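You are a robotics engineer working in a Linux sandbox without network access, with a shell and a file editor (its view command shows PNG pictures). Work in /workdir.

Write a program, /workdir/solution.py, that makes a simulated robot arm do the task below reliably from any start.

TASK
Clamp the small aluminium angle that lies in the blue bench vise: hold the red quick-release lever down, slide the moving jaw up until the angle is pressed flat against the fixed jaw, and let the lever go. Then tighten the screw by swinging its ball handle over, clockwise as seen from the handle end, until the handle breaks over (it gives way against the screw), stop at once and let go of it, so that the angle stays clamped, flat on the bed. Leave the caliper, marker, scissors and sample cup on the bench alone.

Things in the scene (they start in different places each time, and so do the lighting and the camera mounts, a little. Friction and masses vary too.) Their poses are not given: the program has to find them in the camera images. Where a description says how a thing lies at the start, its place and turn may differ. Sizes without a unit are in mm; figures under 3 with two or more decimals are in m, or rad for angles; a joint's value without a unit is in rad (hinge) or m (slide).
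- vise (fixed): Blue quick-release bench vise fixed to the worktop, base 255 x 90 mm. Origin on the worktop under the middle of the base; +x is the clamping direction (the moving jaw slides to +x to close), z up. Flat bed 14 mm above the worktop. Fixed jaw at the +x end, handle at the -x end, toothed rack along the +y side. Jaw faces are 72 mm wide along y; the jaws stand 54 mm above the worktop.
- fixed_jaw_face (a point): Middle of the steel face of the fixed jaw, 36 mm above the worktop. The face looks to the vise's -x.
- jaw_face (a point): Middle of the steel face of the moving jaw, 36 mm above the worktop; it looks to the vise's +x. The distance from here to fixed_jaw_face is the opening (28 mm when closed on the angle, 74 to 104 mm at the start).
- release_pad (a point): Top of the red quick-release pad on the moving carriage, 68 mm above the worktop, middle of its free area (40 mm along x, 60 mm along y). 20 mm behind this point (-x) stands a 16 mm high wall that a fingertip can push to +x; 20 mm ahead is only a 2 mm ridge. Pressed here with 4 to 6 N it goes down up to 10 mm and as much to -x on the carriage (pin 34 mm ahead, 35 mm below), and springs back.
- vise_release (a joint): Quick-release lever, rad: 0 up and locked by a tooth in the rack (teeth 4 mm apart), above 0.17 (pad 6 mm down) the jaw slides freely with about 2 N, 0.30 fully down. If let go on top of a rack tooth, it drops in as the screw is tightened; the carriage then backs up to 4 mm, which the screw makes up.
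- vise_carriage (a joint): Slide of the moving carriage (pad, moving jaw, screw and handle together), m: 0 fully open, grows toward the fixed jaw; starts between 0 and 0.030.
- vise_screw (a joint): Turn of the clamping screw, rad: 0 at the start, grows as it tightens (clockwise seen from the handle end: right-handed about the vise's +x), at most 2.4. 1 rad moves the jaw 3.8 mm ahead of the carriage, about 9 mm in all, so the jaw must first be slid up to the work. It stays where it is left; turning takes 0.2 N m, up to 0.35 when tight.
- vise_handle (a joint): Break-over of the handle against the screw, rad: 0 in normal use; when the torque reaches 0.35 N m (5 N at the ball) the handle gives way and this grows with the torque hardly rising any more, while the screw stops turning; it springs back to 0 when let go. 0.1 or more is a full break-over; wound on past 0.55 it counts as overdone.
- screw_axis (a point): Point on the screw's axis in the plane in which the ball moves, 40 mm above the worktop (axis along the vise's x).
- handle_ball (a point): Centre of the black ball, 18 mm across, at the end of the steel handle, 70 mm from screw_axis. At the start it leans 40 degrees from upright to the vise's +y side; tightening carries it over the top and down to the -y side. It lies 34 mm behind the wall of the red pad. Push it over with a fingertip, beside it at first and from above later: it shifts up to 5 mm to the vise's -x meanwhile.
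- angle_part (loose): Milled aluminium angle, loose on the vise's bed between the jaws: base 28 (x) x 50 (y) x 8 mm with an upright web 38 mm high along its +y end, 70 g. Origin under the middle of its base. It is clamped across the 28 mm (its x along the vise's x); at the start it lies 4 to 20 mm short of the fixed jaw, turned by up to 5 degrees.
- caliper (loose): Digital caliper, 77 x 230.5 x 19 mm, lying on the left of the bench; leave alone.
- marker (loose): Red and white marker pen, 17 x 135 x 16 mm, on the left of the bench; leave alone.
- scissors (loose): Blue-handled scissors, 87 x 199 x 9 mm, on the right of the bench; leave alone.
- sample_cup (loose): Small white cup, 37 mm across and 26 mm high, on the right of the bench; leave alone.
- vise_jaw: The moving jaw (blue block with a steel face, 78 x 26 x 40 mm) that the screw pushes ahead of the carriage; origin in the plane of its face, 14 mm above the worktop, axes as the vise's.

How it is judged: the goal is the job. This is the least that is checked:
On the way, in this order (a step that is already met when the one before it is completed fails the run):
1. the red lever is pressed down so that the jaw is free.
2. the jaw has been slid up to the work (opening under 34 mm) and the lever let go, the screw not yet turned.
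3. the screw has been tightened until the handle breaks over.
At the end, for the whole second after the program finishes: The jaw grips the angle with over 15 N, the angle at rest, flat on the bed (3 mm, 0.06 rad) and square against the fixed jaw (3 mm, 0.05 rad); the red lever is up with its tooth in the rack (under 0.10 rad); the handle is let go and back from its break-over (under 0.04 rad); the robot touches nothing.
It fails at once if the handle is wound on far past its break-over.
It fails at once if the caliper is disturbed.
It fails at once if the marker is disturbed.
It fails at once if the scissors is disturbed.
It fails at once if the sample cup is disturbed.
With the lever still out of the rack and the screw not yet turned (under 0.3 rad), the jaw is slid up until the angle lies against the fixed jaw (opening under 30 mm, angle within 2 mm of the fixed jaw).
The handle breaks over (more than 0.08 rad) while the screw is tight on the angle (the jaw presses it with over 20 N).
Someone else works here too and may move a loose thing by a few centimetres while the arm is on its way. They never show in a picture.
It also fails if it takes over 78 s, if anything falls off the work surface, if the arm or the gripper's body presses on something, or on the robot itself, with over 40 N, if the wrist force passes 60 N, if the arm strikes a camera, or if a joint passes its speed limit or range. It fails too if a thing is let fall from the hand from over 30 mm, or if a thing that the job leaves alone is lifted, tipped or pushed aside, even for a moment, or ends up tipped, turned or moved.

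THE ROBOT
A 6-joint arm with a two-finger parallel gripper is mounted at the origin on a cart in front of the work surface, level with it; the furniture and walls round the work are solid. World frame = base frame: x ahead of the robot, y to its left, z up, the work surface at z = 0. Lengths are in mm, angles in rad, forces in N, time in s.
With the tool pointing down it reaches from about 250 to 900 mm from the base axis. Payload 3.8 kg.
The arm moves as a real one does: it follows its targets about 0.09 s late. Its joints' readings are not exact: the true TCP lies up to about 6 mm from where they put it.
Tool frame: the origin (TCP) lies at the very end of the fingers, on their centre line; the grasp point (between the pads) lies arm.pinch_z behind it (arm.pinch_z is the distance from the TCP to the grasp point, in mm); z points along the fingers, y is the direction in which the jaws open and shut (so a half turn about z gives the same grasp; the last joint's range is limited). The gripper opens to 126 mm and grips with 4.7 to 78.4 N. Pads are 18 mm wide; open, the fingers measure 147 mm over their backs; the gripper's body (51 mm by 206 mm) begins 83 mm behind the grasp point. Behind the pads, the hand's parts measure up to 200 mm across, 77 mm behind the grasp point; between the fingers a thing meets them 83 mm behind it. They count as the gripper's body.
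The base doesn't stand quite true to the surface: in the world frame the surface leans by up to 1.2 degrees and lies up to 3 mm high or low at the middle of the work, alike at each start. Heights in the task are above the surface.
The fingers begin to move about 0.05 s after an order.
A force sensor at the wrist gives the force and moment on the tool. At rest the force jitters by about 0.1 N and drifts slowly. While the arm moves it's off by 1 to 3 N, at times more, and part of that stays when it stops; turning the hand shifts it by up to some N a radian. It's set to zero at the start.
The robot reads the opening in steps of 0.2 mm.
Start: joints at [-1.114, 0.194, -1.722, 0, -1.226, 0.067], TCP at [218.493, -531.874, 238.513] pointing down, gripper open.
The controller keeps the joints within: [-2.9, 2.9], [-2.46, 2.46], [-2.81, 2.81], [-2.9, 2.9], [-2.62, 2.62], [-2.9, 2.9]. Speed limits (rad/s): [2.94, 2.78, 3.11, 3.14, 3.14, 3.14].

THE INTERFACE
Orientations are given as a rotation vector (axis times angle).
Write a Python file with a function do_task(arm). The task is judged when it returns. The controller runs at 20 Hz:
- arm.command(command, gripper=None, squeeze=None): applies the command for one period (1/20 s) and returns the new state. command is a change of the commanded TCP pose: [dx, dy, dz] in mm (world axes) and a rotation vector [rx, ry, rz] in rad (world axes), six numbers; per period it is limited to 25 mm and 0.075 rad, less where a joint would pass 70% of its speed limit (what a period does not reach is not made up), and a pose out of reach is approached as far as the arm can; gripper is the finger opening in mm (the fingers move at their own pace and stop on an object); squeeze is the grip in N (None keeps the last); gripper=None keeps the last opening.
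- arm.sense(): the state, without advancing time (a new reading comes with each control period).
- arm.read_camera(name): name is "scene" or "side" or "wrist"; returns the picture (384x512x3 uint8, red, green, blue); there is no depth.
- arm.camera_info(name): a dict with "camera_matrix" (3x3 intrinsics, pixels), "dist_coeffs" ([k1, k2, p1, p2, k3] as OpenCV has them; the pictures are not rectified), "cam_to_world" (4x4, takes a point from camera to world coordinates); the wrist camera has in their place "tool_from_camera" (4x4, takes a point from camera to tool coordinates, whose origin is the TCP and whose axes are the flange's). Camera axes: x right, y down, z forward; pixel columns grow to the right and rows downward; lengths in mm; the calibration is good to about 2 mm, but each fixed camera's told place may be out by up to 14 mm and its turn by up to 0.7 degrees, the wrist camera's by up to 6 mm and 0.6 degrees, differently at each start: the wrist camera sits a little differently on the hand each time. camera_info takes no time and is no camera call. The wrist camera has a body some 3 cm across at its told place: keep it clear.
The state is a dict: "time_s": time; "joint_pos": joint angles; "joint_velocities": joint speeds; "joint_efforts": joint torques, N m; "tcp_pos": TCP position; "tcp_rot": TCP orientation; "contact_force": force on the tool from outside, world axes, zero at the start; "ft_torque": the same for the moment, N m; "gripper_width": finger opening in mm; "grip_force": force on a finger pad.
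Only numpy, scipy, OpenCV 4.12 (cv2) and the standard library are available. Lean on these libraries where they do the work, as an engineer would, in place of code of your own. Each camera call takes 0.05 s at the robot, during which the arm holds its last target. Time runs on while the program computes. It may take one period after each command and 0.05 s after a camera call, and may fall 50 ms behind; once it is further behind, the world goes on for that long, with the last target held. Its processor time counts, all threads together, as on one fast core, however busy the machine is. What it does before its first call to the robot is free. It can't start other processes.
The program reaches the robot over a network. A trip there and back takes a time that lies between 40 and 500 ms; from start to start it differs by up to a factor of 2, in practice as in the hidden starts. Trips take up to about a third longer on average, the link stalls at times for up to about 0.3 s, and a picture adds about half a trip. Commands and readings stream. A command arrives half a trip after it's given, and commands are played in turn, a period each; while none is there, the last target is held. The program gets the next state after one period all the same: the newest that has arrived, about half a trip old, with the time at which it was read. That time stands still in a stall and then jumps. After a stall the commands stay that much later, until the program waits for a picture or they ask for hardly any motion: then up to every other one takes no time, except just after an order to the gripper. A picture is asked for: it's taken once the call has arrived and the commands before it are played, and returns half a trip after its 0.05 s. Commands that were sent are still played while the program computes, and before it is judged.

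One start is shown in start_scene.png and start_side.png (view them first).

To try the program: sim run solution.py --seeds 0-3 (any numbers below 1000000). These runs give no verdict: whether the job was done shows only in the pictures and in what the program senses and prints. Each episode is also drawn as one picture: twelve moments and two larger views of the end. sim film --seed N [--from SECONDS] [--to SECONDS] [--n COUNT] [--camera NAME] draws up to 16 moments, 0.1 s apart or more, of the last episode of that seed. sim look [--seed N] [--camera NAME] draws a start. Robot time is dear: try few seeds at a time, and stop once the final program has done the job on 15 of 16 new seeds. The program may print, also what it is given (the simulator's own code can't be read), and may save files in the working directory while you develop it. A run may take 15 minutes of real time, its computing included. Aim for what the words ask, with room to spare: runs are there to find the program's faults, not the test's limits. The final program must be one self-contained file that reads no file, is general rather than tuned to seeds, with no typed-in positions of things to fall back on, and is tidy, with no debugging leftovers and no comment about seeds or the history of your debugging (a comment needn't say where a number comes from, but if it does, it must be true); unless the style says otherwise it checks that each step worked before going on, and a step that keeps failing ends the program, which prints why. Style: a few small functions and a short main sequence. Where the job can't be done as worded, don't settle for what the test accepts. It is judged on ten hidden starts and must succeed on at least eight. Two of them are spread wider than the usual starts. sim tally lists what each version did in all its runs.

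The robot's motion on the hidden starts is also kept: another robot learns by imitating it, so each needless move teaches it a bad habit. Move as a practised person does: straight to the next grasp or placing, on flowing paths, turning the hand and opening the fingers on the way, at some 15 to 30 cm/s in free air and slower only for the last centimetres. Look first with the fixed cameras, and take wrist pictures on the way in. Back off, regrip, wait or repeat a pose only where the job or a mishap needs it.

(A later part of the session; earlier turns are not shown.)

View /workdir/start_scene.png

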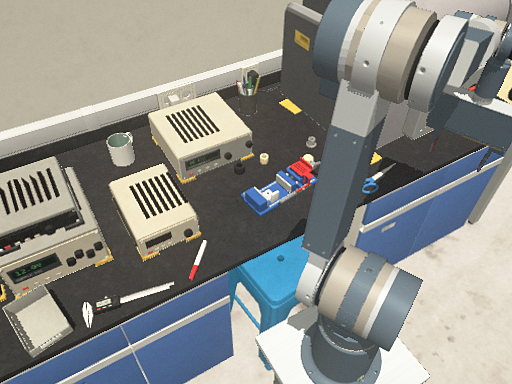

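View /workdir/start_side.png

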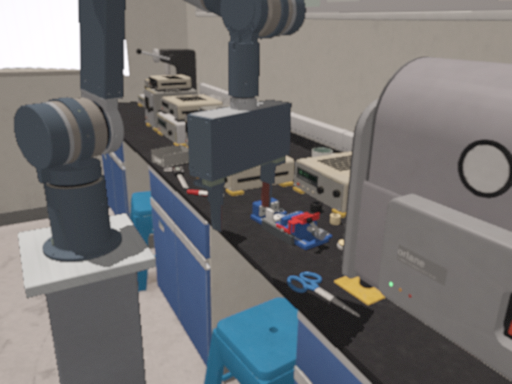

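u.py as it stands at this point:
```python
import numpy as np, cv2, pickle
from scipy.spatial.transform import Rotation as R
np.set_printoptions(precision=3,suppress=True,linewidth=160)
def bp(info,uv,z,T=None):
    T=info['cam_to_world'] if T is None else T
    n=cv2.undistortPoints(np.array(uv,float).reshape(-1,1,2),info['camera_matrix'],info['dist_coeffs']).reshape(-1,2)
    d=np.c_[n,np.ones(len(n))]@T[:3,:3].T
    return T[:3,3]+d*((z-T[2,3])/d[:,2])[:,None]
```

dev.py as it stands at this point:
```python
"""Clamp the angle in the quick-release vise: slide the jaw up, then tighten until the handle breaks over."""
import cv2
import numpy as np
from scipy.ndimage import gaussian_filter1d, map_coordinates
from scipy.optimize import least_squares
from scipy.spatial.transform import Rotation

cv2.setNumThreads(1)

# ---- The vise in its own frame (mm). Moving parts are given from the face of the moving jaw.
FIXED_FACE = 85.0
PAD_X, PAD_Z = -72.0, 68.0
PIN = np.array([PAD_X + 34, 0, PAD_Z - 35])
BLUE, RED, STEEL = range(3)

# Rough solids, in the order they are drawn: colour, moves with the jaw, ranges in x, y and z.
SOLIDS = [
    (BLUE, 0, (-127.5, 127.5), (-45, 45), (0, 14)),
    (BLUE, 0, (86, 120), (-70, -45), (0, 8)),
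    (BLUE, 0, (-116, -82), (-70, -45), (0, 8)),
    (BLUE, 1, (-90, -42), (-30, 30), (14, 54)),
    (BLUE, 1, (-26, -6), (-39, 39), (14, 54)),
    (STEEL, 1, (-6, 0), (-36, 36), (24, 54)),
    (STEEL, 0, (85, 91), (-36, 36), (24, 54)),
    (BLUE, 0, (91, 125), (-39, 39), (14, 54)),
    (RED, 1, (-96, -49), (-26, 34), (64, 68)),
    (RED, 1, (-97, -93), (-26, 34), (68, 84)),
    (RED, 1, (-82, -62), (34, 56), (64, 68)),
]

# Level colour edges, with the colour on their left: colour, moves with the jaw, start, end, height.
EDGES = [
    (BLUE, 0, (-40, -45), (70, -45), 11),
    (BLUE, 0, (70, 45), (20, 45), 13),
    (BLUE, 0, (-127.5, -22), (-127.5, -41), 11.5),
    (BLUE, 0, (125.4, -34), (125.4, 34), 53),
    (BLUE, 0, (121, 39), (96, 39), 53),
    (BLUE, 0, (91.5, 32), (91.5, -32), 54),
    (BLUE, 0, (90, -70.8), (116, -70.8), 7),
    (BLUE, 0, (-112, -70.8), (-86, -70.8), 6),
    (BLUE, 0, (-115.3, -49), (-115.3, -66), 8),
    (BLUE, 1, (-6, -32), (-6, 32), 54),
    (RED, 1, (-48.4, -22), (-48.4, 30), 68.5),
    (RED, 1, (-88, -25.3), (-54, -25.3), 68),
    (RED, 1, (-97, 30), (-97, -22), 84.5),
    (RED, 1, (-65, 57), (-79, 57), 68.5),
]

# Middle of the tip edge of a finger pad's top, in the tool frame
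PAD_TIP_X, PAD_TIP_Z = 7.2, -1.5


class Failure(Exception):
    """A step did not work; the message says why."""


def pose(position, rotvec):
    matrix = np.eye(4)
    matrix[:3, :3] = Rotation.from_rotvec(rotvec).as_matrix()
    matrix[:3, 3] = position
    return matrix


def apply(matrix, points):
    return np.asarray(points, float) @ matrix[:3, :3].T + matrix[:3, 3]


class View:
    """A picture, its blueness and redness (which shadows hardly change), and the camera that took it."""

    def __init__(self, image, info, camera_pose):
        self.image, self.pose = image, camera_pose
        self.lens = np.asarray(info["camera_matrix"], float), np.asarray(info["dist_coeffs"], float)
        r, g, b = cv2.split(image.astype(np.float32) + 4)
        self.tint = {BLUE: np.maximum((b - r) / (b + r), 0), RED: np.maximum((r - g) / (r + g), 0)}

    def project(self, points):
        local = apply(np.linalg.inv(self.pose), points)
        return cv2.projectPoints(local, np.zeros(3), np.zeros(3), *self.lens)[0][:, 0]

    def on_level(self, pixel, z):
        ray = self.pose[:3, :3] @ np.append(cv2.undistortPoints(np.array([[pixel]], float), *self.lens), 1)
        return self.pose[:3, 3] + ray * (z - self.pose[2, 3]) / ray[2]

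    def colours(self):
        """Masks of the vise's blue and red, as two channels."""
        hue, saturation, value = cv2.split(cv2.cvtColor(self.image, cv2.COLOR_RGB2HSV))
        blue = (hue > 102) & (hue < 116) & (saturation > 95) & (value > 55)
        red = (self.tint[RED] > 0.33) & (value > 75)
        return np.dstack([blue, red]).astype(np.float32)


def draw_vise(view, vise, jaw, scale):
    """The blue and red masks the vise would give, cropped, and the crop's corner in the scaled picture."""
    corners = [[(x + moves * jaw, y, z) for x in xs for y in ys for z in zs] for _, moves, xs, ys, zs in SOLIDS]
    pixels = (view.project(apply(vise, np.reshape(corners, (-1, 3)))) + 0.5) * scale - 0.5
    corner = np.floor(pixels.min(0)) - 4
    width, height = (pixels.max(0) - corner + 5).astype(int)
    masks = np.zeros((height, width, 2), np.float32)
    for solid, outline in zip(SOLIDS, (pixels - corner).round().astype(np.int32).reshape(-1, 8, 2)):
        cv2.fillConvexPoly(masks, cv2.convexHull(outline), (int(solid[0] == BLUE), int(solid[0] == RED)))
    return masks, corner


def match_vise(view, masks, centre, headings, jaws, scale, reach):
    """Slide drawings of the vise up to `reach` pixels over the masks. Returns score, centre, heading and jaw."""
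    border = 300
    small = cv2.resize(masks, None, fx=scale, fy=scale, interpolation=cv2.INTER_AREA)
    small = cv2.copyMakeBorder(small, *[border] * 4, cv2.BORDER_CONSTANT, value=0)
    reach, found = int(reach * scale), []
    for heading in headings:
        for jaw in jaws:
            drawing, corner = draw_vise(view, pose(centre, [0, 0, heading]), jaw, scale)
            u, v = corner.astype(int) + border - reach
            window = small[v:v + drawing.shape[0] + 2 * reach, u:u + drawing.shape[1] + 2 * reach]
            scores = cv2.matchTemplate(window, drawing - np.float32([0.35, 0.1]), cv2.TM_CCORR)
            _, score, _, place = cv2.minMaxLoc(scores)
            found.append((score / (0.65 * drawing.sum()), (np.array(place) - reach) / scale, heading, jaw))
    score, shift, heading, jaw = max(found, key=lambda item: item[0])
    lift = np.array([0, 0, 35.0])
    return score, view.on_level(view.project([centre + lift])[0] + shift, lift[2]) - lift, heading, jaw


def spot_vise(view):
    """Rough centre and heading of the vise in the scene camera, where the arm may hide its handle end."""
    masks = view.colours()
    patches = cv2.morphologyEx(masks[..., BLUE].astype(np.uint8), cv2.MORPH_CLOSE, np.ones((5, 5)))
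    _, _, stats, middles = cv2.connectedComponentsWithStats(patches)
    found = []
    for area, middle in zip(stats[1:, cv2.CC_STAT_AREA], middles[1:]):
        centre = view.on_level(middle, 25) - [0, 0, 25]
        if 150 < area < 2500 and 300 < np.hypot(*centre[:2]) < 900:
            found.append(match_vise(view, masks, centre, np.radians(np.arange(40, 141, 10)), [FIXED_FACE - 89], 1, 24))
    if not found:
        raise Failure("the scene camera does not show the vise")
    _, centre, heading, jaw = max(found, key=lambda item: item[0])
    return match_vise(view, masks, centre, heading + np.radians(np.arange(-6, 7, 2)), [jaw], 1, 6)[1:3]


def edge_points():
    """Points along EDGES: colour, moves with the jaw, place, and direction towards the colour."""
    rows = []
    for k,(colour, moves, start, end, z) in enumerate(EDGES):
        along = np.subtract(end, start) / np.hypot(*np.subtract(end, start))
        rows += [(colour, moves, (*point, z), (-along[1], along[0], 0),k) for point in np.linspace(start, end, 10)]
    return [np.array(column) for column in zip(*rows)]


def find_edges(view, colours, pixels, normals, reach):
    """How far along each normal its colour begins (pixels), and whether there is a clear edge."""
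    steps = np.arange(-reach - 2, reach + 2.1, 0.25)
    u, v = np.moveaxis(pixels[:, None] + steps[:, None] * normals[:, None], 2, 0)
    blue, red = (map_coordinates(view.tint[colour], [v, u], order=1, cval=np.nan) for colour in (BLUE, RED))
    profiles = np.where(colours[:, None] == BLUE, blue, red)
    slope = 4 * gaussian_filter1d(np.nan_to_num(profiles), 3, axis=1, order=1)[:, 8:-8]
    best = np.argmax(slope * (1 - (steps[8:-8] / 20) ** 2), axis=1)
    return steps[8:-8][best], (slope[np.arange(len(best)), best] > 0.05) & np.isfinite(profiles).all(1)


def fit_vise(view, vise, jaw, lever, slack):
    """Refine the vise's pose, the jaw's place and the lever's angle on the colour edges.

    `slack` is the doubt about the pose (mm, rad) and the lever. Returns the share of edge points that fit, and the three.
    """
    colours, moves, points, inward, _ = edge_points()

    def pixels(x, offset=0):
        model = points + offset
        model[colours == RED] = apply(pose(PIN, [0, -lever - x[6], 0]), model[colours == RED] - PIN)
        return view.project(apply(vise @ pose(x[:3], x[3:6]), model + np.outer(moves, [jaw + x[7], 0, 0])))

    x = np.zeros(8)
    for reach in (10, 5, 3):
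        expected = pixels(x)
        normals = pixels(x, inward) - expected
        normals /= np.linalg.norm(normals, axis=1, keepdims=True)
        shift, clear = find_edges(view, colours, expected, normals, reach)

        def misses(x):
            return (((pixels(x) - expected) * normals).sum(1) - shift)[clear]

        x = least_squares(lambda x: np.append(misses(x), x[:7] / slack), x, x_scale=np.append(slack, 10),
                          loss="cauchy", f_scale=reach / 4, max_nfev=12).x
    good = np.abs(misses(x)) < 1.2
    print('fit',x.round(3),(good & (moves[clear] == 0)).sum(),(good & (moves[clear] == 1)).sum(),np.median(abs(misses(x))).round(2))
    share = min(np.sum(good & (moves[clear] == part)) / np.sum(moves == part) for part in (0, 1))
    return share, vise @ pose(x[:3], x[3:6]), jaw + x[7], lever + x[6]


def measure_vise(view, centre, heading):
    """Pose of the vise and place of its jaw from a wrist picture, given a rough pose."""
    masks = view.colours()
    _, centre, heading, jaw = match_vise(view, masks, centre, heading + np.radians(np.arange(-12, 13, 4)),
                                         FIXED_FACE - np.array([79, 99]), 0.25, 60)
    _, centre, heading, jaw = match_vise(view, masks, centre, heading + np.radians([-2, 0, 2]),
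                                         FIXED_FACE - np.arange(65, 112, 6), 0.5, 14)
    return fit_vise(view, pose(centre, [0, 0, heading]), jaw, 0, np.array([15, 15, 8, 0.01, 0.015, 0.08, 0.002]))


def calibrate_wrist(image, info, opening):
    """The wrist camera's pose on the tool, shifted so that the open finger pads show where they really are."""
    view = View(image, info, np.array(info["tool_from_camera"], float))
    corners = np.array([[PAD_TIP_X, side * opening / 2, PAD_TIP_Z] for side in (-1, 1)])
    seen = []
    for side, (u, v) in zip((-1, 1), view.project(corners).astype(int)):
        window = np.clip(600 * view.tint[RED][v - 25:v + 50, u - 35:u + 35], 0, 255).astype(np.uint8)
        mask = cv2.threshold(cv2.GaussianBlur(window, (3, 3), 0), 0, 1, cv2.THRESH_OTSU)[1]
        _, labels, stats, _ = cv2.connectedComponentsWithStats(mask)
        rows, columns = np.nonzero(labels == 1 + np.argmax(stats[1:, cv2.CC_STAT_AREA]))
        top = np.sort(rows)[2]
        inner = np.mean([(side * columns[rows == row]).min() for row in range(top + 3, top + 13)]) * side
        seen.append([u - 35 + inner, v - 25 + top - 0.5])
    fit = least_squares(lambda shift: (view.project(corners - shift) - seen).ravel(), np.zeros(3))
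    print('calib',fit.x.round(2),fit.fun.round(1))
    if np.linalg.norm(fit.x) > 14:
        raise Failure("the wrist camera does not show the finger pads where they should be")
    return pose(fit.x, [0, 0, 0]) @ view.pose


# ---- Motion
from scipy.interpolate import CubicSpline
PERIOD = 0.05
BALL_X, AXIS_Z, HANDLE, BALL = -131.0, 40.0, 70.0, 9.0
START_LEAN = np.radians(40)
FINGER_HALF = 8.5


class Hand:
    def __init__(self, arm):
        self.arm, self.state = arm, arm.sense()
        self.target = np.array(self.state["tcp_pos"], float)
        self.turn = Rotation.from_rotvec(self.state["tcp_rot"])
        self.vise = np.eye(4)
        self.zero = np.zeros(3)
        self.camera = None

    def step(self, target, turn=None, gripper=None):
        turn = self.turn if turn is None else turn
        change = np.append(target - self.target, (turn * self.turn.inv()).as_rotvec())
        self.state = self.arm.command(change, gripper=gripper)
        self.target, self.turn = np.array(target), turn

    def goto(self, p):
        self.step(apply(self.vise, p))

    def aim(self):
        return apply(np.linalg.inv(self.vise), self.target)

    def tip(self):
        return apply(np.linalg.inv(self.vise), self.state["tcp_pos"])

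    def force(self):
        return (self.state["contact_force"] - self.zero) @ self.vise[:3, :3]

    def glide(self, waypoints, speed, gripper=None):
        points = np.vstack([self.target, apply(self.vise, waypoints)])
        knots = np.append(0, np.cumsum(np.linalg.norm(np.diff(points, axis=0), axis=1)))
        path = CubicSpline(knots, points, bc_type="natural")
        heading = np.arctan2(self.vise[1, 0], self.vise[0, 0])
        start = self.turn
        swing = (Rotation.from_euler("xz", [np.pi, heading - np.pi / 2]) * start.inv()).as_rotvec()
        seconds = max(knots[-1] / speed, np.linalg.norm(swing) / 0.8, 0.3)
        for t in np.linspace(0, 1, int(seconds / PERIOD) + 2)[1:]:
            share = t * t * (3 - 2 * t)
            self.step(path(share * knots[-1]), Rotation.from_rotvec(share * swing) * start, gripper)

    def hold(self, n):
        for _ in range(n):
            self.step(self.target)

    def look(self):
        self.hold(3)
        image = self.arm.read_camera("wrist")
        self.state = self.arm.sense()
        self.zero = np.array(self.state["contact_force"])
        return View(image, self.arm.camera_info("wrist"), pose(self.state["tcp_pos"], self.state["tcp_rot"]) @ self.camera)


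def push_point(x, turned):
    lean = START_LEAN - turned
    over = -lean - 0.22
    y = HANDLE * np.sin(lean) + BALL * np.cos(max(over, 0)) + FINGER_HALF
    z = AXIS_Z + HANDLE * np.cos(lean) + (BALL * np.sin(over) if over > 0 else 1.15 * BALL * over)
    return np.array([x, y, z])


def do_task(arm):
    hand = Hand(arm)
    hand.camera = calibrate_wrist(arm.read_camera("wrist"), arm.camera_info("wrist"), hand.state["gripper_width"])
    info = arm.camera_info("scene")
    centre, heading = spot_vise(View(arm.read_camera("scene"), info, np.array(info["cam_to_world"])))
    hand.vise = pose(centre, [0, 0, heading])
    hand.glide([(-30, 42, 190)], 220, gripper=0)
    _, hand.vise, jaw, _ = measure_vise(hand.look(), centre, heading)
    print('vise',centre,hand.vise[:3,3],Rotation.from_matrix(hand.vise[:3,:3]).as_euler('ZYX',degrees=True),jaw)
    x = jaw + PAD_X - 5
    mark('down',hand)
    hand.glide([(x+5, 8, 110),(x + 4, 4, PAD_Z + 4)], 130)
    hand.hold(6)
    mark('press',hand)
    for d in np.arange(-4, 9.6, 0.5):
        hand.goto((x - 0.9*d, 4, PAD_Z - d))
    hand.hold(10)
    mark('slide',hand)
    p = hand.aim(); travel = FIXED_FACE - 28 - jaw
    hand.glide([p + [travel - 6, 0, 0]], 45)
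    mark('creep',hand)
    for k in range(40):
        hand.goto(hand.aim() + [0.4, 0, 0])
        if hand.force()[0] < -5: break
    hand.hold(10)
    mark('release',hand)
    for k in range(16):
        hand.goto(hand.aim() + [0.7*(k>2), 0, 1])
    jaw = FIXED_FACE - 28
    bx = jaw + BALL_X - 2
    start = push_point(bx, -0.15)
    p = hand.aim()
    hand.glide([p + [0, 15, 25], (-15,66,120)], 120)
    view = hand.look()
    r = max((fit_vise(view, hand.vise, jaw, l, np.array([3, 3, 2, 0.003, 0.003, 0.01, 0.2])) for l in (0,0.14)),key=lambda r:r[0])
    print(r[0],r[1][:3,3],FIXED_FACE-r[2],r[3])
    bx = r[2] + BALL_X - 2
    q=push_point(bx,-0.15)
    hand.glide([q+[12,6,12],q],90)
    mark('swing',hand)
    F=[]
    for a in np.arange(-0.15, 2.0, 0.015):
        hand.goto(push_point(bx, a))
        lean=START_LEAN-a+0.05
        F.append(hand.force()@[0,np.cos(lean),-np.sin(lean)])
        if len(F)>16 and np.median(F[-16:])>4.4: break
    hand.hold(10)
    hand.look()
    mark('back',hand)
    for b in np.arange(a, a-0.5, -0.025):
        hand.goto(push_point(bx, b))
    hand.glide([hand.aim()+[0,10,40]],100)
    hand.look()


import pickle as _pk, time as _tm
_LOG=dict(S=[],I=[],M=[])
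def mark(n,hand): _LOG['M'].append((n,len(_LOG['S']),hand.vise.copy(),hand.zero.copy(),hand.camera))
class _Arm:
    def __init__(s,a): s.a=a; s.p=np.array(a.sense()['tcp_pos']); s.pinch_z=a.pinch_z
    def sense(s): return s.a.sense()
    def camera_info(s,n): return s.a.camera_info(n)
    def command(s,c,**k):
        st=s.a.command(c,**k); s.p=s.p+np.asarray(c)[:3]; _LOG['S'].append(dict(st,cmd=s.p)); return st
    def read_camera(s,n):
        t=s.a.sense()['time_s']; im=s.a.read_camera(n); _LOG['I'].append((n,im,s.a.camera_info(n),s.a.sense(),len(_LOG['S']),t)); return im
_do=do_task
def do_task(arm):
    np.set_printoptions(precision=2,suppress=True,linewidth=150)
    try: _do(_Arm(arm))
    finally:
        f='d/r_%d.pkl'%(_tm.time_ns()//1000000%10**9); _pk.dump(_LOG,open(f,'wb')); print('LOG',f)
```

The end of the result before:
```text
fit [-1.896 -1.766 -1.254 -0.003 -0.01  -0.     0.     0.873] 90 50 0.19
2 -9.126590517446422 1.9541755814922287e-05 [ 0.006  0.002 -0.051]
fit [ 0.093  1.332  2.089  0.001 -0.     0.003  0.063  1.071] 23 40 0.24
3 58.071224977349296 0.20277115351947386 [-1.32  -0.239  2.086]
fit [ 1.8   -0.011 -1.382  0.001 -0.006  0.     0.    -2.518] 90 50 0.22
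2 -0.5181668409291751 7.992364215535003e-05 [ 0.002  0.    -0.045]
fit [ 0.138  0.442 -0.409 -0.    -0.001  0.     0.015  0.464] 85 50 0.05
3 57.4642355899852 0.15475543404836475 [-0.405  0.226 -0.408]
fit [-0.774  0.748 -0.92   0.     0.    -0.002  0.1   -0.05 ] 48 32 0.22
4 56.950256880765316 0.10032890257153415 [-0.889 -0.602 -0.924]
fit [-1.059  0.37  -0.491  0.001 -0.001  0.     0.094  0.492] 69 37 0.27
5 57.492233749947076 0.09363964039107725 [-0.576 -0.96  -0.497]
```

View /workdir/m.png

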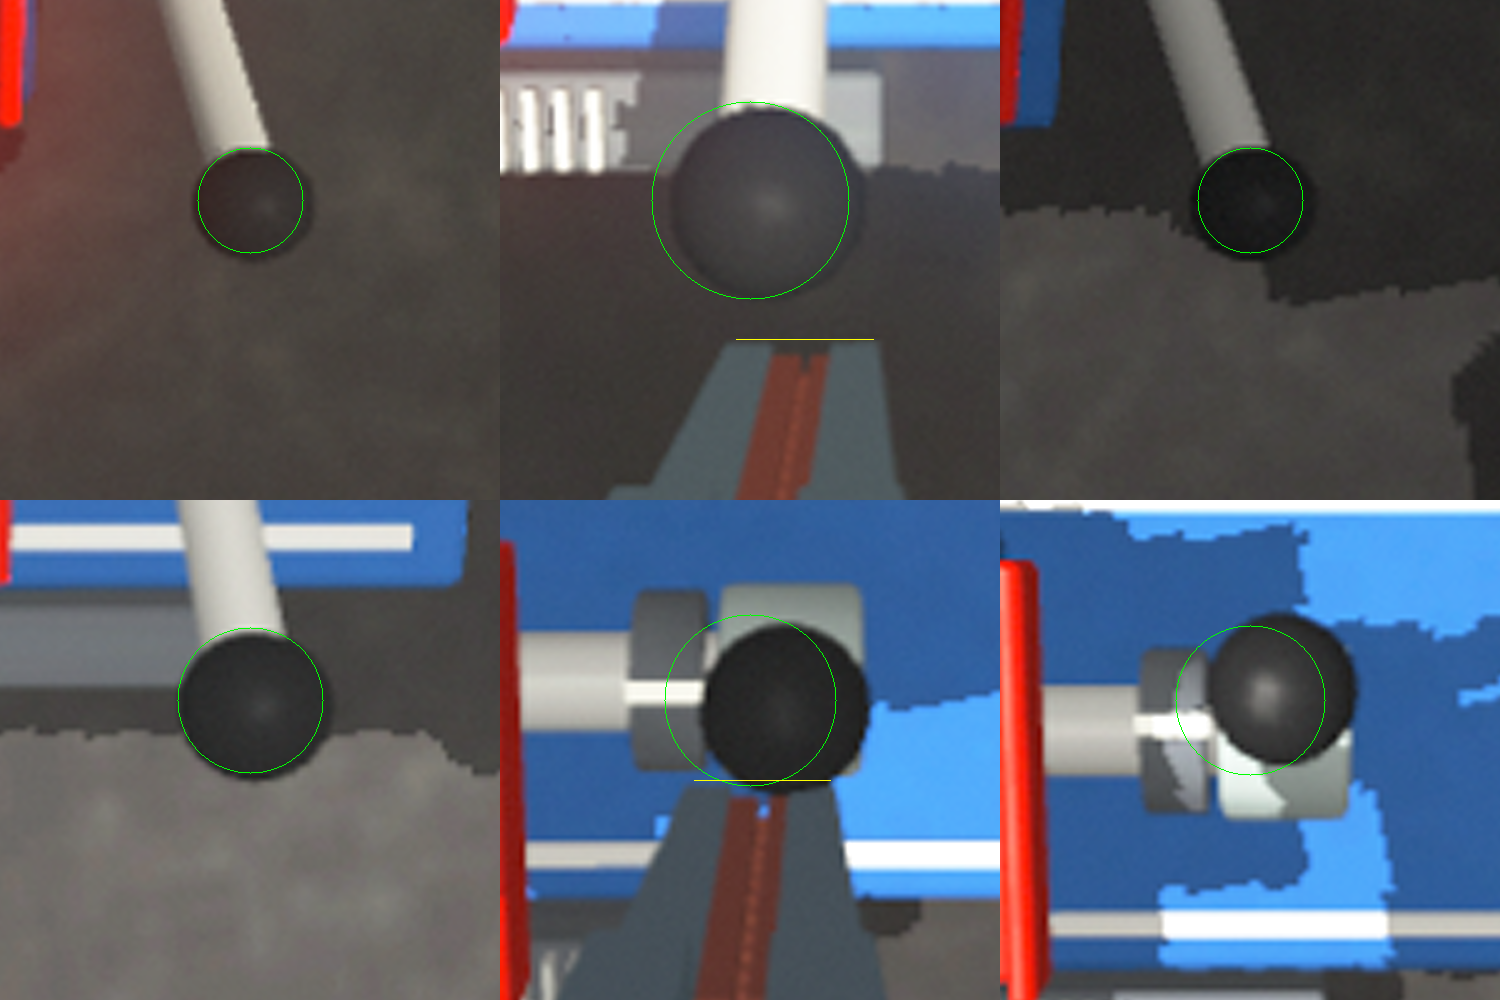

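```bash
cd /workdir; cat > solution.py <<'E'
"""Clamp the angle in the quick-release vise: slide the jaw up, then tighten until the handle breaks over.

The scene camera gives the vise's rough place and the wrist camera its exact pose. All the work is done with the
shut fingertips pointing down, and each contact is followed by feel. Units are mm, rad, N, N m and s.
"""
import cv2
import numpy as np
from scipy.ndimage import gaussian_filter1d, map_coordinates
from scipy.optimize import least_squares
from scipy.spatial.transform import Rotation

cv2.setNumThreads(1)

# ---- The robot
PERIOD = 0.05
SENSOR_TO_TIP = 0.218                 # m
FINGER_HALF_WIDTH = 8.5
RUBBER_X, RUBBER_Z = 7.2, -1.5        # the tip corner of a finger's rubber on the camera's side, tool frame

# ---- The vise in its own frame. For the moving parts, x counts from the face of the moving jaw.
FIXED_FACE, ANGLE_WIDTH = 85.5, 28.0
PIN = np.array([-38.0, 0.0, 33.0])    # the release lever's hinge
PRESS_SPOT = np.array([-77.0, 4.0, 68.0])
PRESS_WAY = np.array([-0.9, 0.0, -1.0])   # the way the pad gives, per mm of depth
PRESS_DEPTH, DEPTH_PER_RAD = 9.7, 31.0
BALL_X, BALL_DRIFT, BALL_RADIUS = -131.0, 5.0, 9.0
AXIS_Z, HANDLE_LENGTH, START_LEAN, MAX_TURN = 40.0, 70.0, np.radians(40), 2.4
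TIGHT_TORQUE = 0.28                   # between free turning (0.2) and breaking over (0.35)
TOUCH_TORQUE = 0.12
TURN_PAST_TIGHT = 0.29                # the rest of the tightening, and a break-over of about 0.2
FULL_BREAK = 0.12

BLUE, RED, STEEL = range(3)

# Rough solids in the order they are drawn: colour, moves with the jaw, ranges in x, y and z.
SOLIDS = [
    (BLUE, 0, (-127.5, 127.5), (-45, 45), (0, 14)),
    (BLUE, 0, (86, 120), (-70, -45), (0, 8)),
    (BLUE, 0, (-116, -82), (-70, -45), (0, 8)),
    (BLUE, 1, (-90, -42), (-30, 30), (14, 54)),
    (BLUE, 1, (-26, -6), (-39, 39), (14, 54)),
    (STEEL, 1, (-6, 0), (-36, 36), (24, 54)),
    (STEEL, 0, (85, 91), (-36, 36), (24, 54)),
    (BLUE, 0, (91, 125), (-39, 39), (14, 54)),
    (RED, 1, (-96, -49), (-26, 34), (64, 68)),
    (RED, 1, (-97, -93), (-26, 34), (68, 84)),
    (RED, 1, (-82, -62), (34, 56), (64, 68)),
]

# Level edges with the colour on their left: colour, moves with the jaw, start, end, height.
EDGES = [
    (BLUE, 0, (-40, -45), (70, -45), 11),
    (BLUE, 0, (70, 45), (20, 45), 13),
    (BLUE, 0, (-127.5, -22), (-127.5, -41), 11.5),
    (BLUE, 0, (125.4, -34), (125.4, 34), 53),
    (BLUE, 0, (121, 39), (96, 39), 53),
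    (BLUE, 0, (91.5, 32), (91.5, -32), 54),
    (BLUE, 0, (90, -70.8), (116, -70.8), 7),
    (BLUE, 0, (-112, -70.8), (-86, -70.8), 6),
    (BLUE, 0, (-115.3, -49), (-115.3, -66), 8),
    (BLUE, 1, (-6, -32), (-6, 32), 54),
    (RED, 1, (-48.4, -22), (-48.4, 30), 68.5),
    (RED, 1, (-88, -25.3), (-54, -25.3), 68),
    (RED, 1, (-97, 30), (-97, -22), 84.5),
    (RED, 1, (-65, 57), (-79, 57), 68.5),
]
GOOD_FIT = 0.5                        # least share of edge points that must lie on an edge in the picture


class Failure(Exception):
    """A step did not work; the message says why."""


def pose(position, rotvec=(0, 0, 0)):
    matrix = np.eye(4)
    matrix[:3, :3] = Rotation.from_rotvec(rotvec).as_matrix()
    matrix[:3, 3] = position
    return matrix


def apply(matrix, points):
    return np.asarray(points, float) @ matrix[:3, :3].T + matrix[:3, 3]


# ---------------------------------------------------------------- seeing

class View:
    """A picture, its blueness and redness (which shadows hardly change), and the camera that took it."""

    def __init__(self, image, info, camera_pose):
        self.image, self.pose = image, np.array(camera_pose, float)
        self.lens = np.array(info["camera_matrix"], float), np.array(info["dist_coeffs"], float)
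        r, g, b = cv2.split(image.astype(np.float32) + 4)
        self.tint = {BLUE: np.maximum((b - r) / (b + r), 0), RED: np.maximum((r - g) / (r + g), 0)}

    def project(self, points):
        local = apply(np.linalg.inv(self.pose), points)
        return cv2.projectPoints(local, np.zeros(3), np.zeros(3), *self.lens)[0][:, 0]

    def ground_below(self, pixel, height):
        """The point of the worktop under the thing seen at `pixel`, given that thing's height."""
        ray = self.pose[:3, :3] @ np.append(cv2.undistortPoints(np.array([[pixel]], float), *self.lens), 1)
        return self.pose[:3, 3] + ray * (height - self.pose[2, 3]) / ray[2] - [0, 0, height]

    def masks(self):
        """Where the picture has the vise's blue and red, as two channels."""
        hue, saturation, value = cv2.split(cv2.cvtColor(self.image, cv2.COLOR_RGB2HSV))
        blue = (hue > 102) & (hue < 116) & (saturation > 95) & (value > 55)
        red = (self.tint[RED] > 0.33) & (value > 75)
        return np.dstack([blue, red]).astype(np.float32)


def calibrate_wrist(image, info, opening):
    """The wrist camera's pose on the tool, shifted so that the open fingers' rubbers lie where it shows them."""
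    view = View(image, info, info["tool_from_camera"])
    corners = np.array([[RUBBER_X, side * opening / 2, RUBBER_Z] for side in (-1, 1)])
    seen = []
    for side, (u, v) in zip((-1, 1), view.project(corners).astype(int)):
        window = np.clip(600 * view.tint[RED][v - 25:v + 50, u - 35:u + 35], 0, 255).astype(np.uint8)
        mask = cv2.threshold(cv2.GaussianBlur(window, (3, 3), 0), 0, 1, cv2.THRESH_OTSU)[1]
        _, labels, stats, _ = cv2.connectedComponentsWithStats(mask)
        if stats[1:, cv2.CC_STAT_AREA].max(initial=0) < 300:
            return view.pose
        rows, columns = np.nonzero(labels == 1 + np.argmax(stats[1:, cv2.CC_STAT_AREA]))
        top = rows[2]
        inner = side * np.mean([(side * columns[rows == row]).min() for row in np.unique(rows[rows > top + 2])[:10]])
        seen.append([u - 35 + inner, v - 25 + top - 0.5])
    shift = least_squares(lambda shift: (view.project(corners - shift) - seen).ravel(), np.zeros(3)).x
    return pose(shift) @ view.pose if np.linalg.norm(shift) < 14 else view.pose


def draw_vise(view, vise, jaw, scale):
    """The blue and red masks the vise would give, cropped, and the crop's corner in the scaled picture."""
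    corners = [(x + moves * jaw, y, z) for _, moves, xs, ys, zs in SOLIDS for x in xs for y in ys for z in zs]
    pixels = (view.project(apply(vise, corners)) + 0.5) * scale - 0.5
    corner = np.floor(pixels.min(0)).astype(int) - 4
    width, height = (pixels.max(0) - corner + 5).astype(int)
    masks = np.zeros((height, width, 2), np.float32)
    for (colour, *_), outline in zip(SOLIDS, (pixels - corner).round().astype(np.int32).reshape(-1, 8, 2)):
        cv2.fillConvexPoly(masks, cv2.convexHull(outline), (int(colour == BLUE), int(colour == RED)))
    return masks, corner


def match_vise(view, masks, centre, headings, openings, scale, reach):
    """Slide drawings of the vise up to `reach` pixels over the masks. Returns score, centre, heading and jaw."""
    border, reach, found = 200, int(reach * scale), []
    small = cv2.resize(masks, None, fx=scale, fy=scale, interpolation=cv2.INTER_AREA)
    small = cv2.copyMakeBorder(small, border, border, border, border, cv2.BORDER_CONSTANT, value=0)
    for heading in headings:
        for jaw in FIXED_FACE - np.array(openings):
            drawing, corner = draw_vise(view, pose(centre, [0, 0, heading]), jaw, scale)
            u, v = corner + border - reach
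            window = small[v:v + drawing.shape[0] + 2 * reach, u:u + drawing.shape[1] + 2 * reach]
            scores = cv2.matchTemplate(window, drawing - np.float32([0.35, 0.1]), cv2.TM_CCORR)
            _, score, _, place = cv2.minMaxLoc(scores)
            found.append((score / drawing.sum(), (np.array(place) - reach) / scale, heading, jaw))
    score, shift, heading, jaw = max(found, key=lambda item: item[0])
    return score, view.ground_below(view.project([centre + [0, 0, 35]])[0] + shift, 35), heading, jaw


def spot_vise(view):
    """Rough centre and heading of the vise in the scene camera, where the arm may hide its handle end."""
    masks = view.masks()
    patches = cv2.morphologyEx(masks[..., BLUE].astype(np.uint8), cv2.MORPH_CLOSE, np.ones((5, 5)))
    _, _, stats, middles = cv2.connectedComponentsWithStats(patches)
    found = []
    for area, middle in zip(stats[1:, cv2.CC_STAT_AREA], middles[1:]):
        centre = view.ground_below(middle, 25)
        if 120 < area < 2500 and 330 < np.hypot(*centre[:2]) < 800:
            found.append(match_vise(view, masks, centre, np.radians(np.arange(50, 131, 10)), [89], 1, 26))
    if not found:
        raise Failure("the scene camera does not show the vise")
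    _, centre, heading, _ = max(found, key=lambda item: item[0])
    return match_vise(view, masks, centre, heading + np.radians(np.arange(-6, 7, 2)), [89], 1, 6)[1:3]


def edge_points():
    """Points along EDGES, as columns: colour, moves with the jaw, place, direction towards the colour."""
    rows = []
    for colour, moves, start, end, z in EDGES:
        along = np.subtract(end, start) / np.hypot(*np.subtract(end, start))
        rows += [(colour, moves, (*point, z), (-along[1], along[0], 0)) for point in np.linspace(start, end, 10)]
    return [np.array(column) for column in zip(*rows)]


def find_edges(view, colours, pixels, normals, reach):
    """How many pixels along each normal its colour begins, and whether there is a clear edge at all."""
    steps = np.arange(-reach - 2, reach + 2.1, 0.25)
    u, v = np.moveaxis(pixels[:, None] + steps[:, None] * normals[:, None], 2, 0)
    blue, red = (map_coordinates(view.tint[colour], [v, u], order=1, cval=np.nan) for colour in (BLUE, RED))
    profiles = np.where(colours[:, None] == BLUE, blue, red)
    slope, steps = 4 * gaussian_filter1d(np.nan_to_num(profiles), 3, axis=1, order=1)[:, 8:-8], steps[8:-8]
    best = np.argmax(slope * (1 - (steps / 20) ** 2), axis=1)
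    return steps[best], (slope[np.arange(len(best)), best] > 0.05) & np.isfinite(profiles).all(1)


def fit_vise(view, vise, jaw, lever, doubt):
    """Refine the vise on its colour edges; `doubt` is how far its pose (six numbers) and the lever may be out.

    Returns the share of edge points that fit, the pose, the jaw's place and the lever's angle.
    """
    colours, moves, points, inward = edge_points()

    def pixels(change, offset=0):
        model = points + offset
        model[colours == RED] = apply(pose(PIN, [0, -lever - change[6], 0]), model[colours == RED] - PIN)
        model[:, 0] += moves * (jaw + change[7])
        return view.project(apply(vise @ pose(change[:3], change[3:6]), model))

    def misses(change):
        return (((pixels(change) - expected) * normals).sum(1) - shift) * clear

    change = np.zeros(8)
    for reach in (10, 5, 3):
        expected = pixels(change)
        normals = pixels(change, inward) - expected
        normals /= np.linalg.norm(normals, axis=1, keepdims=True)
        shift, clear = find_edges(view, colours, expected, normals, reach)
        change = least_squares(lambda c: np.append(misses(c), c[:7] / doubt), change, x_scale=np.append(doubt, 10),
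                               loss="cauchy", f_scale=reach / 4, ftol=1e-3, max_nfev=12).x
    good = clear & (np.abs(misses(change)) < 1.2)
    share = min(good[moves == 0].mean(), good[moves == 1].mean())
    return share, vise @ pose(change[:3], change[3:6]), jaw + change[7], lever + change[6]


# ---------------------------------------------------------------- moving and feeling

class Hand:
    """The arm, commanded and read in the frame of the vise."""

    def __init__(self, arm):
        self.arm = arm
        self.state = self.tare = arm.sense()
        self.target = np.array(self.state["tcp_pos"], float)
        self.turn = Rotation.from_rotvec(self.state["tcp_rot"])
        self.vise = np.eye(4)
        self.lens = arm.camera_info("wrist")
        self.camera = calibrate_wrist(arm.read_camera("wrist"), self.lens, self.state["gripper_width"])

    def aim(self):
        return apply(np.linalg.inv(self.vise), self.target)

    def tip(self):
        return apply(np.linalg.inv(self.vise), self.state["tcp_pos"])

    def at_rest(self):
        return np.abs(self.state["joint_velocities"]).max() < 0.008

    def force(self):
        """Force on the fingertips. Its level parts come from the moment, which stays clean while the arm moves."""
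        force, moment = (np.subtract(self.state[key], self.tare[key]) @ self.vise[:3, :3]
                         for key in ("contact_force", "ft_torque"))
        return np.array([-moment[1] / SENSOR_TO_TIP, moment[0] / SENSOR_TO_TIP, force[2]])

    def step(self, point, turn=None):
        """Command one period's motion, with the fingers shut."""
        target, turn = apply(self.vise, point), self.turn if turn is None else turn
        change = np.append(target - self.target, (turn * self.turn.inv()).as_rotvec())
        self.state = self.arm.command(change, gripper=0)
        self.target, self.turn = target, turn

    def glide(self, legs, watch=lambda: False):
        """Flow through (point, speed) legs, squaring the hand to the vise; stops early if `watch` says so."""
        points = np.array([self.aim()] + [point for point, _ in legs])
        times = np.cumsum([0, *np.linalg.norm(np.diff(points, axis=0), axis=1) / [speed for _, speed in legs]])
        clock = np.arange(-7, times[-1] / PERIOD + 8) * PERIOD
        blend = np.hanning(10)[1:-1] / np.hanning(10).sum()
        path = np.column_stack([np.convolve(np.interp(clock, times, axis), blend, "valid") for axis in points.T])[1:]
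        start, heading = self.turn, np.arctan2(self.vise[1, 0], self.vise[0, 0])
        swing = (Rotation.from_euler("xz", [np.pi, heading - np.pi / 2]) * start.inv()).as_rotvec()
        covered = np.cumsum(np.linalg.norm(np.diff(path, axis=0, prepend=points[:1]), axis=1)) + 1e-9
        for point, share in zip(path, covered / covered[-1]):
            self.step(point, Rotation.from_rotvec(share * swing) * start)
            if watch():
                return

    def look(self):
        """Take a wrist picture at rest, and zero the force sensor there."""
        for _ in range(2):
            self.step(self.aim())
        image = self.arm.read_camera("wrist")
        self.state = self.arm.sense()
        for _ in range(10):
            if self.at_rest():
                break
            self.step(self.aim())
        self.tare = self.state
        return View(image, self.lens, pose(self.state["tcp_pos"], self.state["tcp_rot"]) @ self.camera)


def push_point(x, turn):
    """Where the fingertips belong to push the ball once the handle has gone round by `turn`.

    The ball first rolls down the fingers' side; past the top their lower edge follows it round from above.
    """
    lean = START_LEAN - turn
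    above = -lean - 0.35
    y = HANDLE_LENGTH * np.sin(lean) + BALL_RADIUS * np.cos(max(above, 0)) + FINGER_HALF_WIDTH
    z = AXIS_Z + HANDLE_LENGTH * np.cos(lean) + BALL_RADIUS * (np.sin(above) if above > 0 else 1.15 * above)
    return np.array([x, y, z])


TURNS = np.arange(-0.8, 3.0, 0.004)
PUSH_PATH = np.array([push_point(0, turn)[1:] for turn in TURNS])


def feel_handle(hand):
    """How far the fingertips have taken the handle round, and their torque about the screw."""
    tip, force = hand.tip(), hand.force()
    turn = TURNS[np.argmin(np.linalg.norm(PUSH_PATH - tip[1:], axis=1))]
    height = max(tip[2] - AXIS_Z, HANDLE_LENGTH * np.cos(START_LEAN - turn))
    return turn, (force[1] * height - force[2] * (tip[1] - FINGER_HALF_WIDTH)) / 1000


# ---------------------------------------------------------------- the steps

def find_vise(hand):
    """Spot the vise, come in over it and measure it with the wrist camera. Returns the jaw's place."""
    info = hand.arm.camera_info("scene")
    centre, heading = spot_vise(View(hand.arm.read_camera("scene"), info, info["cam_to_world"]))
    for _ in range(3):
        hand.vise = pose(centre, [0, 0, heading])
        hand.glide([((-30, 42, 190), 260)])
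        view = hand.look()
        masks = view.masks()
        _, centre, heading, _ = match_vise(view, masks, centre, heading + np.radians(np.arange(-20, 21, 4)),
                                           [79, 99], 0.25, 80)
        _, centre, heading, jaw = match_vise(view, masks, centre, heading + np.radians([-2, 0, 2]),
                                             np.arange(65, 114, 6), 0.5, 14)
        share, hand.vise, jaw, _ = fit_vise(view, pose(centre, [0, 0, heading]), jaw, 0,
                                            np.array([15, 15, 8, 0.01, 0.015, 0.08, 0.002]))
        if share > GOOD_FIT:
            return jaw
    raise Failure("the wrist camera cannot make out the vise")


def press_lever(hand, jaw, lever):
    """Press the red pad down along its own arc, so that it does not jam. Returns the point that holds it down."""
    top, touches = PRESS_SPOT + [jaw, 0, 0], []

    def watch():
        depth, force = top[2] - hand.tip()[2], hand.force()
        if depth > -4 and (np.hypot(*force[:2]) > 0.7 or force[2] > 2.5):
            touches.append(np.clip(depth - 0.5 - DEPTH_PER_RAD * lever, -1.5, 4))

    hand.glide([(top - 12 * PRESS_WAY, 200), (top - 3 * PRESS_WAY, 60), (top + PRESS_DEPTH * PRESS_WAY, 22)], watch)
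    for _ in range(40):
        if touches and (top[2] - hand.tip()[2] > touches[0] + 7.5 or hand.force()[2] > 15):
            return top + (touches[0] + PRESS_DEPTH) * PRESS_WAY
        hand.step(hand.aim() + 0.2 * PRESS_WAY * hand.at_rest())
        watch()
    raise Failure("the red lever was not felt to go down")


def slide_jaw(hand, held, travel):
    """Slide the carriage ahead with the lever held down, the last millimetres slowly, until it is felt to stop."""
    def stopped():
        return hand.force()[0] < -6

    end = held + [travel, 0, 0]
    hand.glide([(held + [2, 0, 0], 30), (end, 55)], stopped)
    while not stopped() and hand.aim()[0] < end[0] + 14:
        lead = hand.aim()[0] - hand.tip()[0]
        hand.step(hand.aim() + [0.4 if lead < 6 else 0.1, 0, 0])


def let_go_and_look(hand):
    """Let the lever rise along its arc, head for the handle and look on the way. Returns jaw and lever."""
    start = hand.aim()
    start[0] = min(start[0], hand.tip()[0] + 6)
    felt = hand.tip()[0] - PRESS_SPOT[0] - PRESS_DEPTH * PRESS_WAY[0]
    hand.glide([(start + [0, 0, 3], 25), (start + [7, 0, 13], 30), (start + [7, 10, 35], 120), ((-15, 70, 125), 180)])
    for _ in range(2):
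        view = hand.look()
        fits = (fit_vise(view, hand.vise, jaw, lever, np.array([3, 3, 2, 0.003, 0.003, 0.01, 0.2]))
                for jaw in felt - np.array([0, 6, 12]) for lever in (0.14, 0))
        for share, vise, jaw, lever in fits:
            if share > GOOD_FIT + 0.2:
                hand.vise = vise
                return jaw, max(lever, 0)
    raise Failure("the wrist camera cannot make out the jaw after the slide")


def close_jaw(hand, jaw):
    """Bring the jaw up to the angle with the quick release. Returns the jaw's place."""
    lever = 0
    for _ in range(3):
        slide_jaw(hand, press_lever(hand, jaw, lever), FIXED_FACE - ANGLE_WIDTH - jaw)
        jaw, lever = let_go_and_look(hand)
        gap = FIXED_FACE - ANGLE_WIDTH - jaw
        if gap < -3:
            raise Failure("the angle is not between the jaws")
        if gap < 1.5:
            return jaw
    raise Failure(f"the jaw keeps stopping {gap:.0f} mm short of the angle")


def push_handle(hand, x, rest):
    """Push the handle round from `rest` until it has broken over. Returns the turn last commanded.

    The command never runs more than TURN_PAST_TIGHT beyond the last place where the screw was felt to turn freely,
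    so however late the readings come, the handle is not wound on too far.
    """
    turn, free, touched, torques = rest - 0.12, rest, rest, [0, 0]
    for count in range(400):
        turn += min(0.025, 0.008 * (count + 1), 0.6 * (free + TURN_PAST_TIGHT - turn))
        hand.step(push_point(x, turn))
        reached, torque = feel_handle(hand)
        torques = torques[-2:] + [torque]
        if np.median(torques) < TIGHT_TORQUE:
            free = max(free, reached - 0.02)
        if torque > TOUCH_TORQUE:
            touched = reached
        if reached > touched + 0.25:
            raise Failure("the fingertips have lost the handle's ball")
        if free > MAX_TURN - 0.1:
            raise Failure("the screw has run out of travel without getting tight")
        if reached > free + TURN_PAST_TIGHT - 0.08 and turn > free + TURN_PAST_TIGHT - 0.02:
            return turn
    raise Failure("the handle does not go round")


def ease_off(hand, x, turn):
    """Go back until the handle no longer follows. Returns where it rests and how far it sprang back."""
    furthest = -np.inf
    for count in range(32):
        turn -= min(0.025, 0.008 * (count + 1))
        hand.step(push_point(x, turn))
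        reached, torque = feel_handle(hand)
        furthest = max(furthest, reached)
        if torque < TOUCH_TORQUE:
            return reached, furthest - reached
    raise Failure("the handle does not come off the fingertips")


def tighten(hand, jaw):
    """Swing the handle over. Only a handle that has broken over springs back, which is the check."""
    x, rest = jaw + BALL_X - BALL_DRIFT / 2, 0.0
    beside = push_point(x, -0.12)
    hand.glide([(beside + [8, 5, 10], 160), (beside, 60)])
    for _ in range(6):
        rest, sprung = ease_off(hand, x, push_handle(hand, x, rest))
        if sprung > FULL_BREAK:
            return sprung
    raise Failure("the handle does not break over")


def do_task(arm):
    hand = Hand(arm)
    try:
        jaw = find_vise(hand)
        jaw = close_jaw(hand, jaw)
        sprung = tighten(hand, jaw)
        print(f"Clamped: the handle broke over by {sprung:.2f} rad.")
    except Failure as failure:
        print(f"Stopped: {failure}.")
    if hand.aim()[2] < 120:
        hand.glide([(hand.aim() + [0, 10, 60], 150)])
E
cat >> log.py <<'E'
def _wrap(name):
    f=globals()[name]
    def g(hand,*a):
        _LOG['M'].append((name,len(_LOG['S']),hand.vise.copy(),np.array(hand.tare['contact_force']),hand.camera,np.array(hand.tare['ft_torque'])))
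        _LOG['H']=None; _H[0]=hand
        r=f(hand,*a); print(' ',name,'t=%.1f'%hand.state['time_s'],[np.round(v,2) for v in a],'->',None if r is None else np.round(r,3),'tip',hand.tip(),'F',hand.force()); return r
    globals()[name]=g
_H=[None]
for _n in 'press_lever slide_jaw let_go_and_look push_handle ease_off'.split(): _wrap(_n)
_fit=fit_vise
def fit_vise(*a):
    r=_fit(*a); print('  fit %.2f'%r[0],r[1][:3,3],Rotation.from_matrix(r[1][:3,:3]).as_euler('ZYX',degrees=True),'opening %.1f lever %.2f'%(FIXED_FACE-r[2],r[3])); return r
_do0=_do
def _do(arm):
    _do0(arm)
    if _H[0]: _H[0].look()
E
cat > go.sh <<'E'
cat solution.py log.py > dev.py; sim run dev.py --seeds $1 | tee out.txt | grep -v drawn; cat out.txt >> all.txt
E
python3 -c "
from u import *
D=pickle.load(open('d/p0.pkl','rb'))
i,im=D['side']; print(bp(i,[[345,268],[400,320],[500,365]],0))"
bash go.sh 3-4;  python3 pl.py $(grep LOG out.txt | head -1| awk '{print $2}')
```

View /workdir/m.png

```text
[[ 514.812 -471.539    0.   ]
 [ 466.874 -689.402    0.   ]
 [ 511.501 -865.965    0.   ]]
seed 3: ran (16.82 s, 0.07 s of it while the program computed)
  peaks (forces smoothed over 0.04 s; joint_speed as a share of its limit): {'wrist_N': 23.21, 'joint_speed': 0.2}
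  printed:
      fit 0.98 [483.32 -75.39  -1.79] [92.71 -0.74 -0.02] opening 101.7 lever -0.00
      press_lever t=5.3 [np.float64(-16.22), np.int64(0)] -> [-101.7     4.     58.58] tip [-101.71    3.51   60.76] F [-0.41  0.64  4.64]
      slide_jaw t=7.9 [array([-101.7 ,    4.  ,   58.58]), np.float64(73.72)] -> None tip [-29.22   2.31  58.14] F [-7.17  2.93  9.19]
      fit 0.74 [482.1  -76.54  -1.35] [92.6  -0.95 -0.04] opening 28.0 lever 0.15
      let_go_and_look t=9.8 [] -> [57.53  0.15] tip [-13.81  67.81 127.09] F [-0.  0.  0.]
      push_handle t=13.3 [np.float64(-75.97), np.float64(0.0)] -> 1.026 tip [-76.3   -1.36 107.14] F [-5.32  5.2   0.13]
      ease_off t=14.1 [np.float64(-75.97), np.float64(1.03)] -> [0.85 0.17] tip [-73.     6.72 106.64] F [-0.07 -0.13  0.15]
    Clamped: the handle broke over by 0.17 rad.
    LOG d/r_215295236.pkl
seed 4: ran (16.58 s)
  peaks (forces smoothed over 0.04 s; joint_speed as a share of its limit): {'wrist_N': 19.56, 'joint_speed': 0.19}
  printed:
      fit 1.00 [ 540.18 -102.22   -2.67] [78.63 -0.65  0.16] opening 86.0 lever 0.00
      press_lever t=5.6 [np.float64(-0.5), np.int64(0)] -> [-85.61   4.    58.99] tip [-86.31   2.    60.89] F [0.32 2.25 4.02]
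      slide_jaw t=8.0 [array([-85.61,   4.  ,  58.99]), np.float64(58.0)] -> None tip [-30.31   1.48  57.39] F [-7.81 -4.21 14.47]
      fit 0.72 [ 538.92 -101.91   -2.39] [78.75 -0.7   0.15] opening 28.1 lever 0.15
      let_go_and_look t=9.8 [] -> [57.4   0.15] tip [-15.17  68.08 127.09] F [-0.  0.  0.]
      push_handle t=13.3 [np.float64(-76.1), np.float64(0.0)] -> 1.014 tip [-76.76   0.53 107.29] F [-5.92  5.54 -1.57]
      ease_off t=14.0 [np.float64(-76.1), np.float64(1.01)] -> [0.82 0.19] tip [-75.96   8.57 106.66] F [-0.14  0.23  0.42]
    Clamped: the handle broke over by 0.19 rad.
    LOG d/r_215298240.pkl
2 run
```

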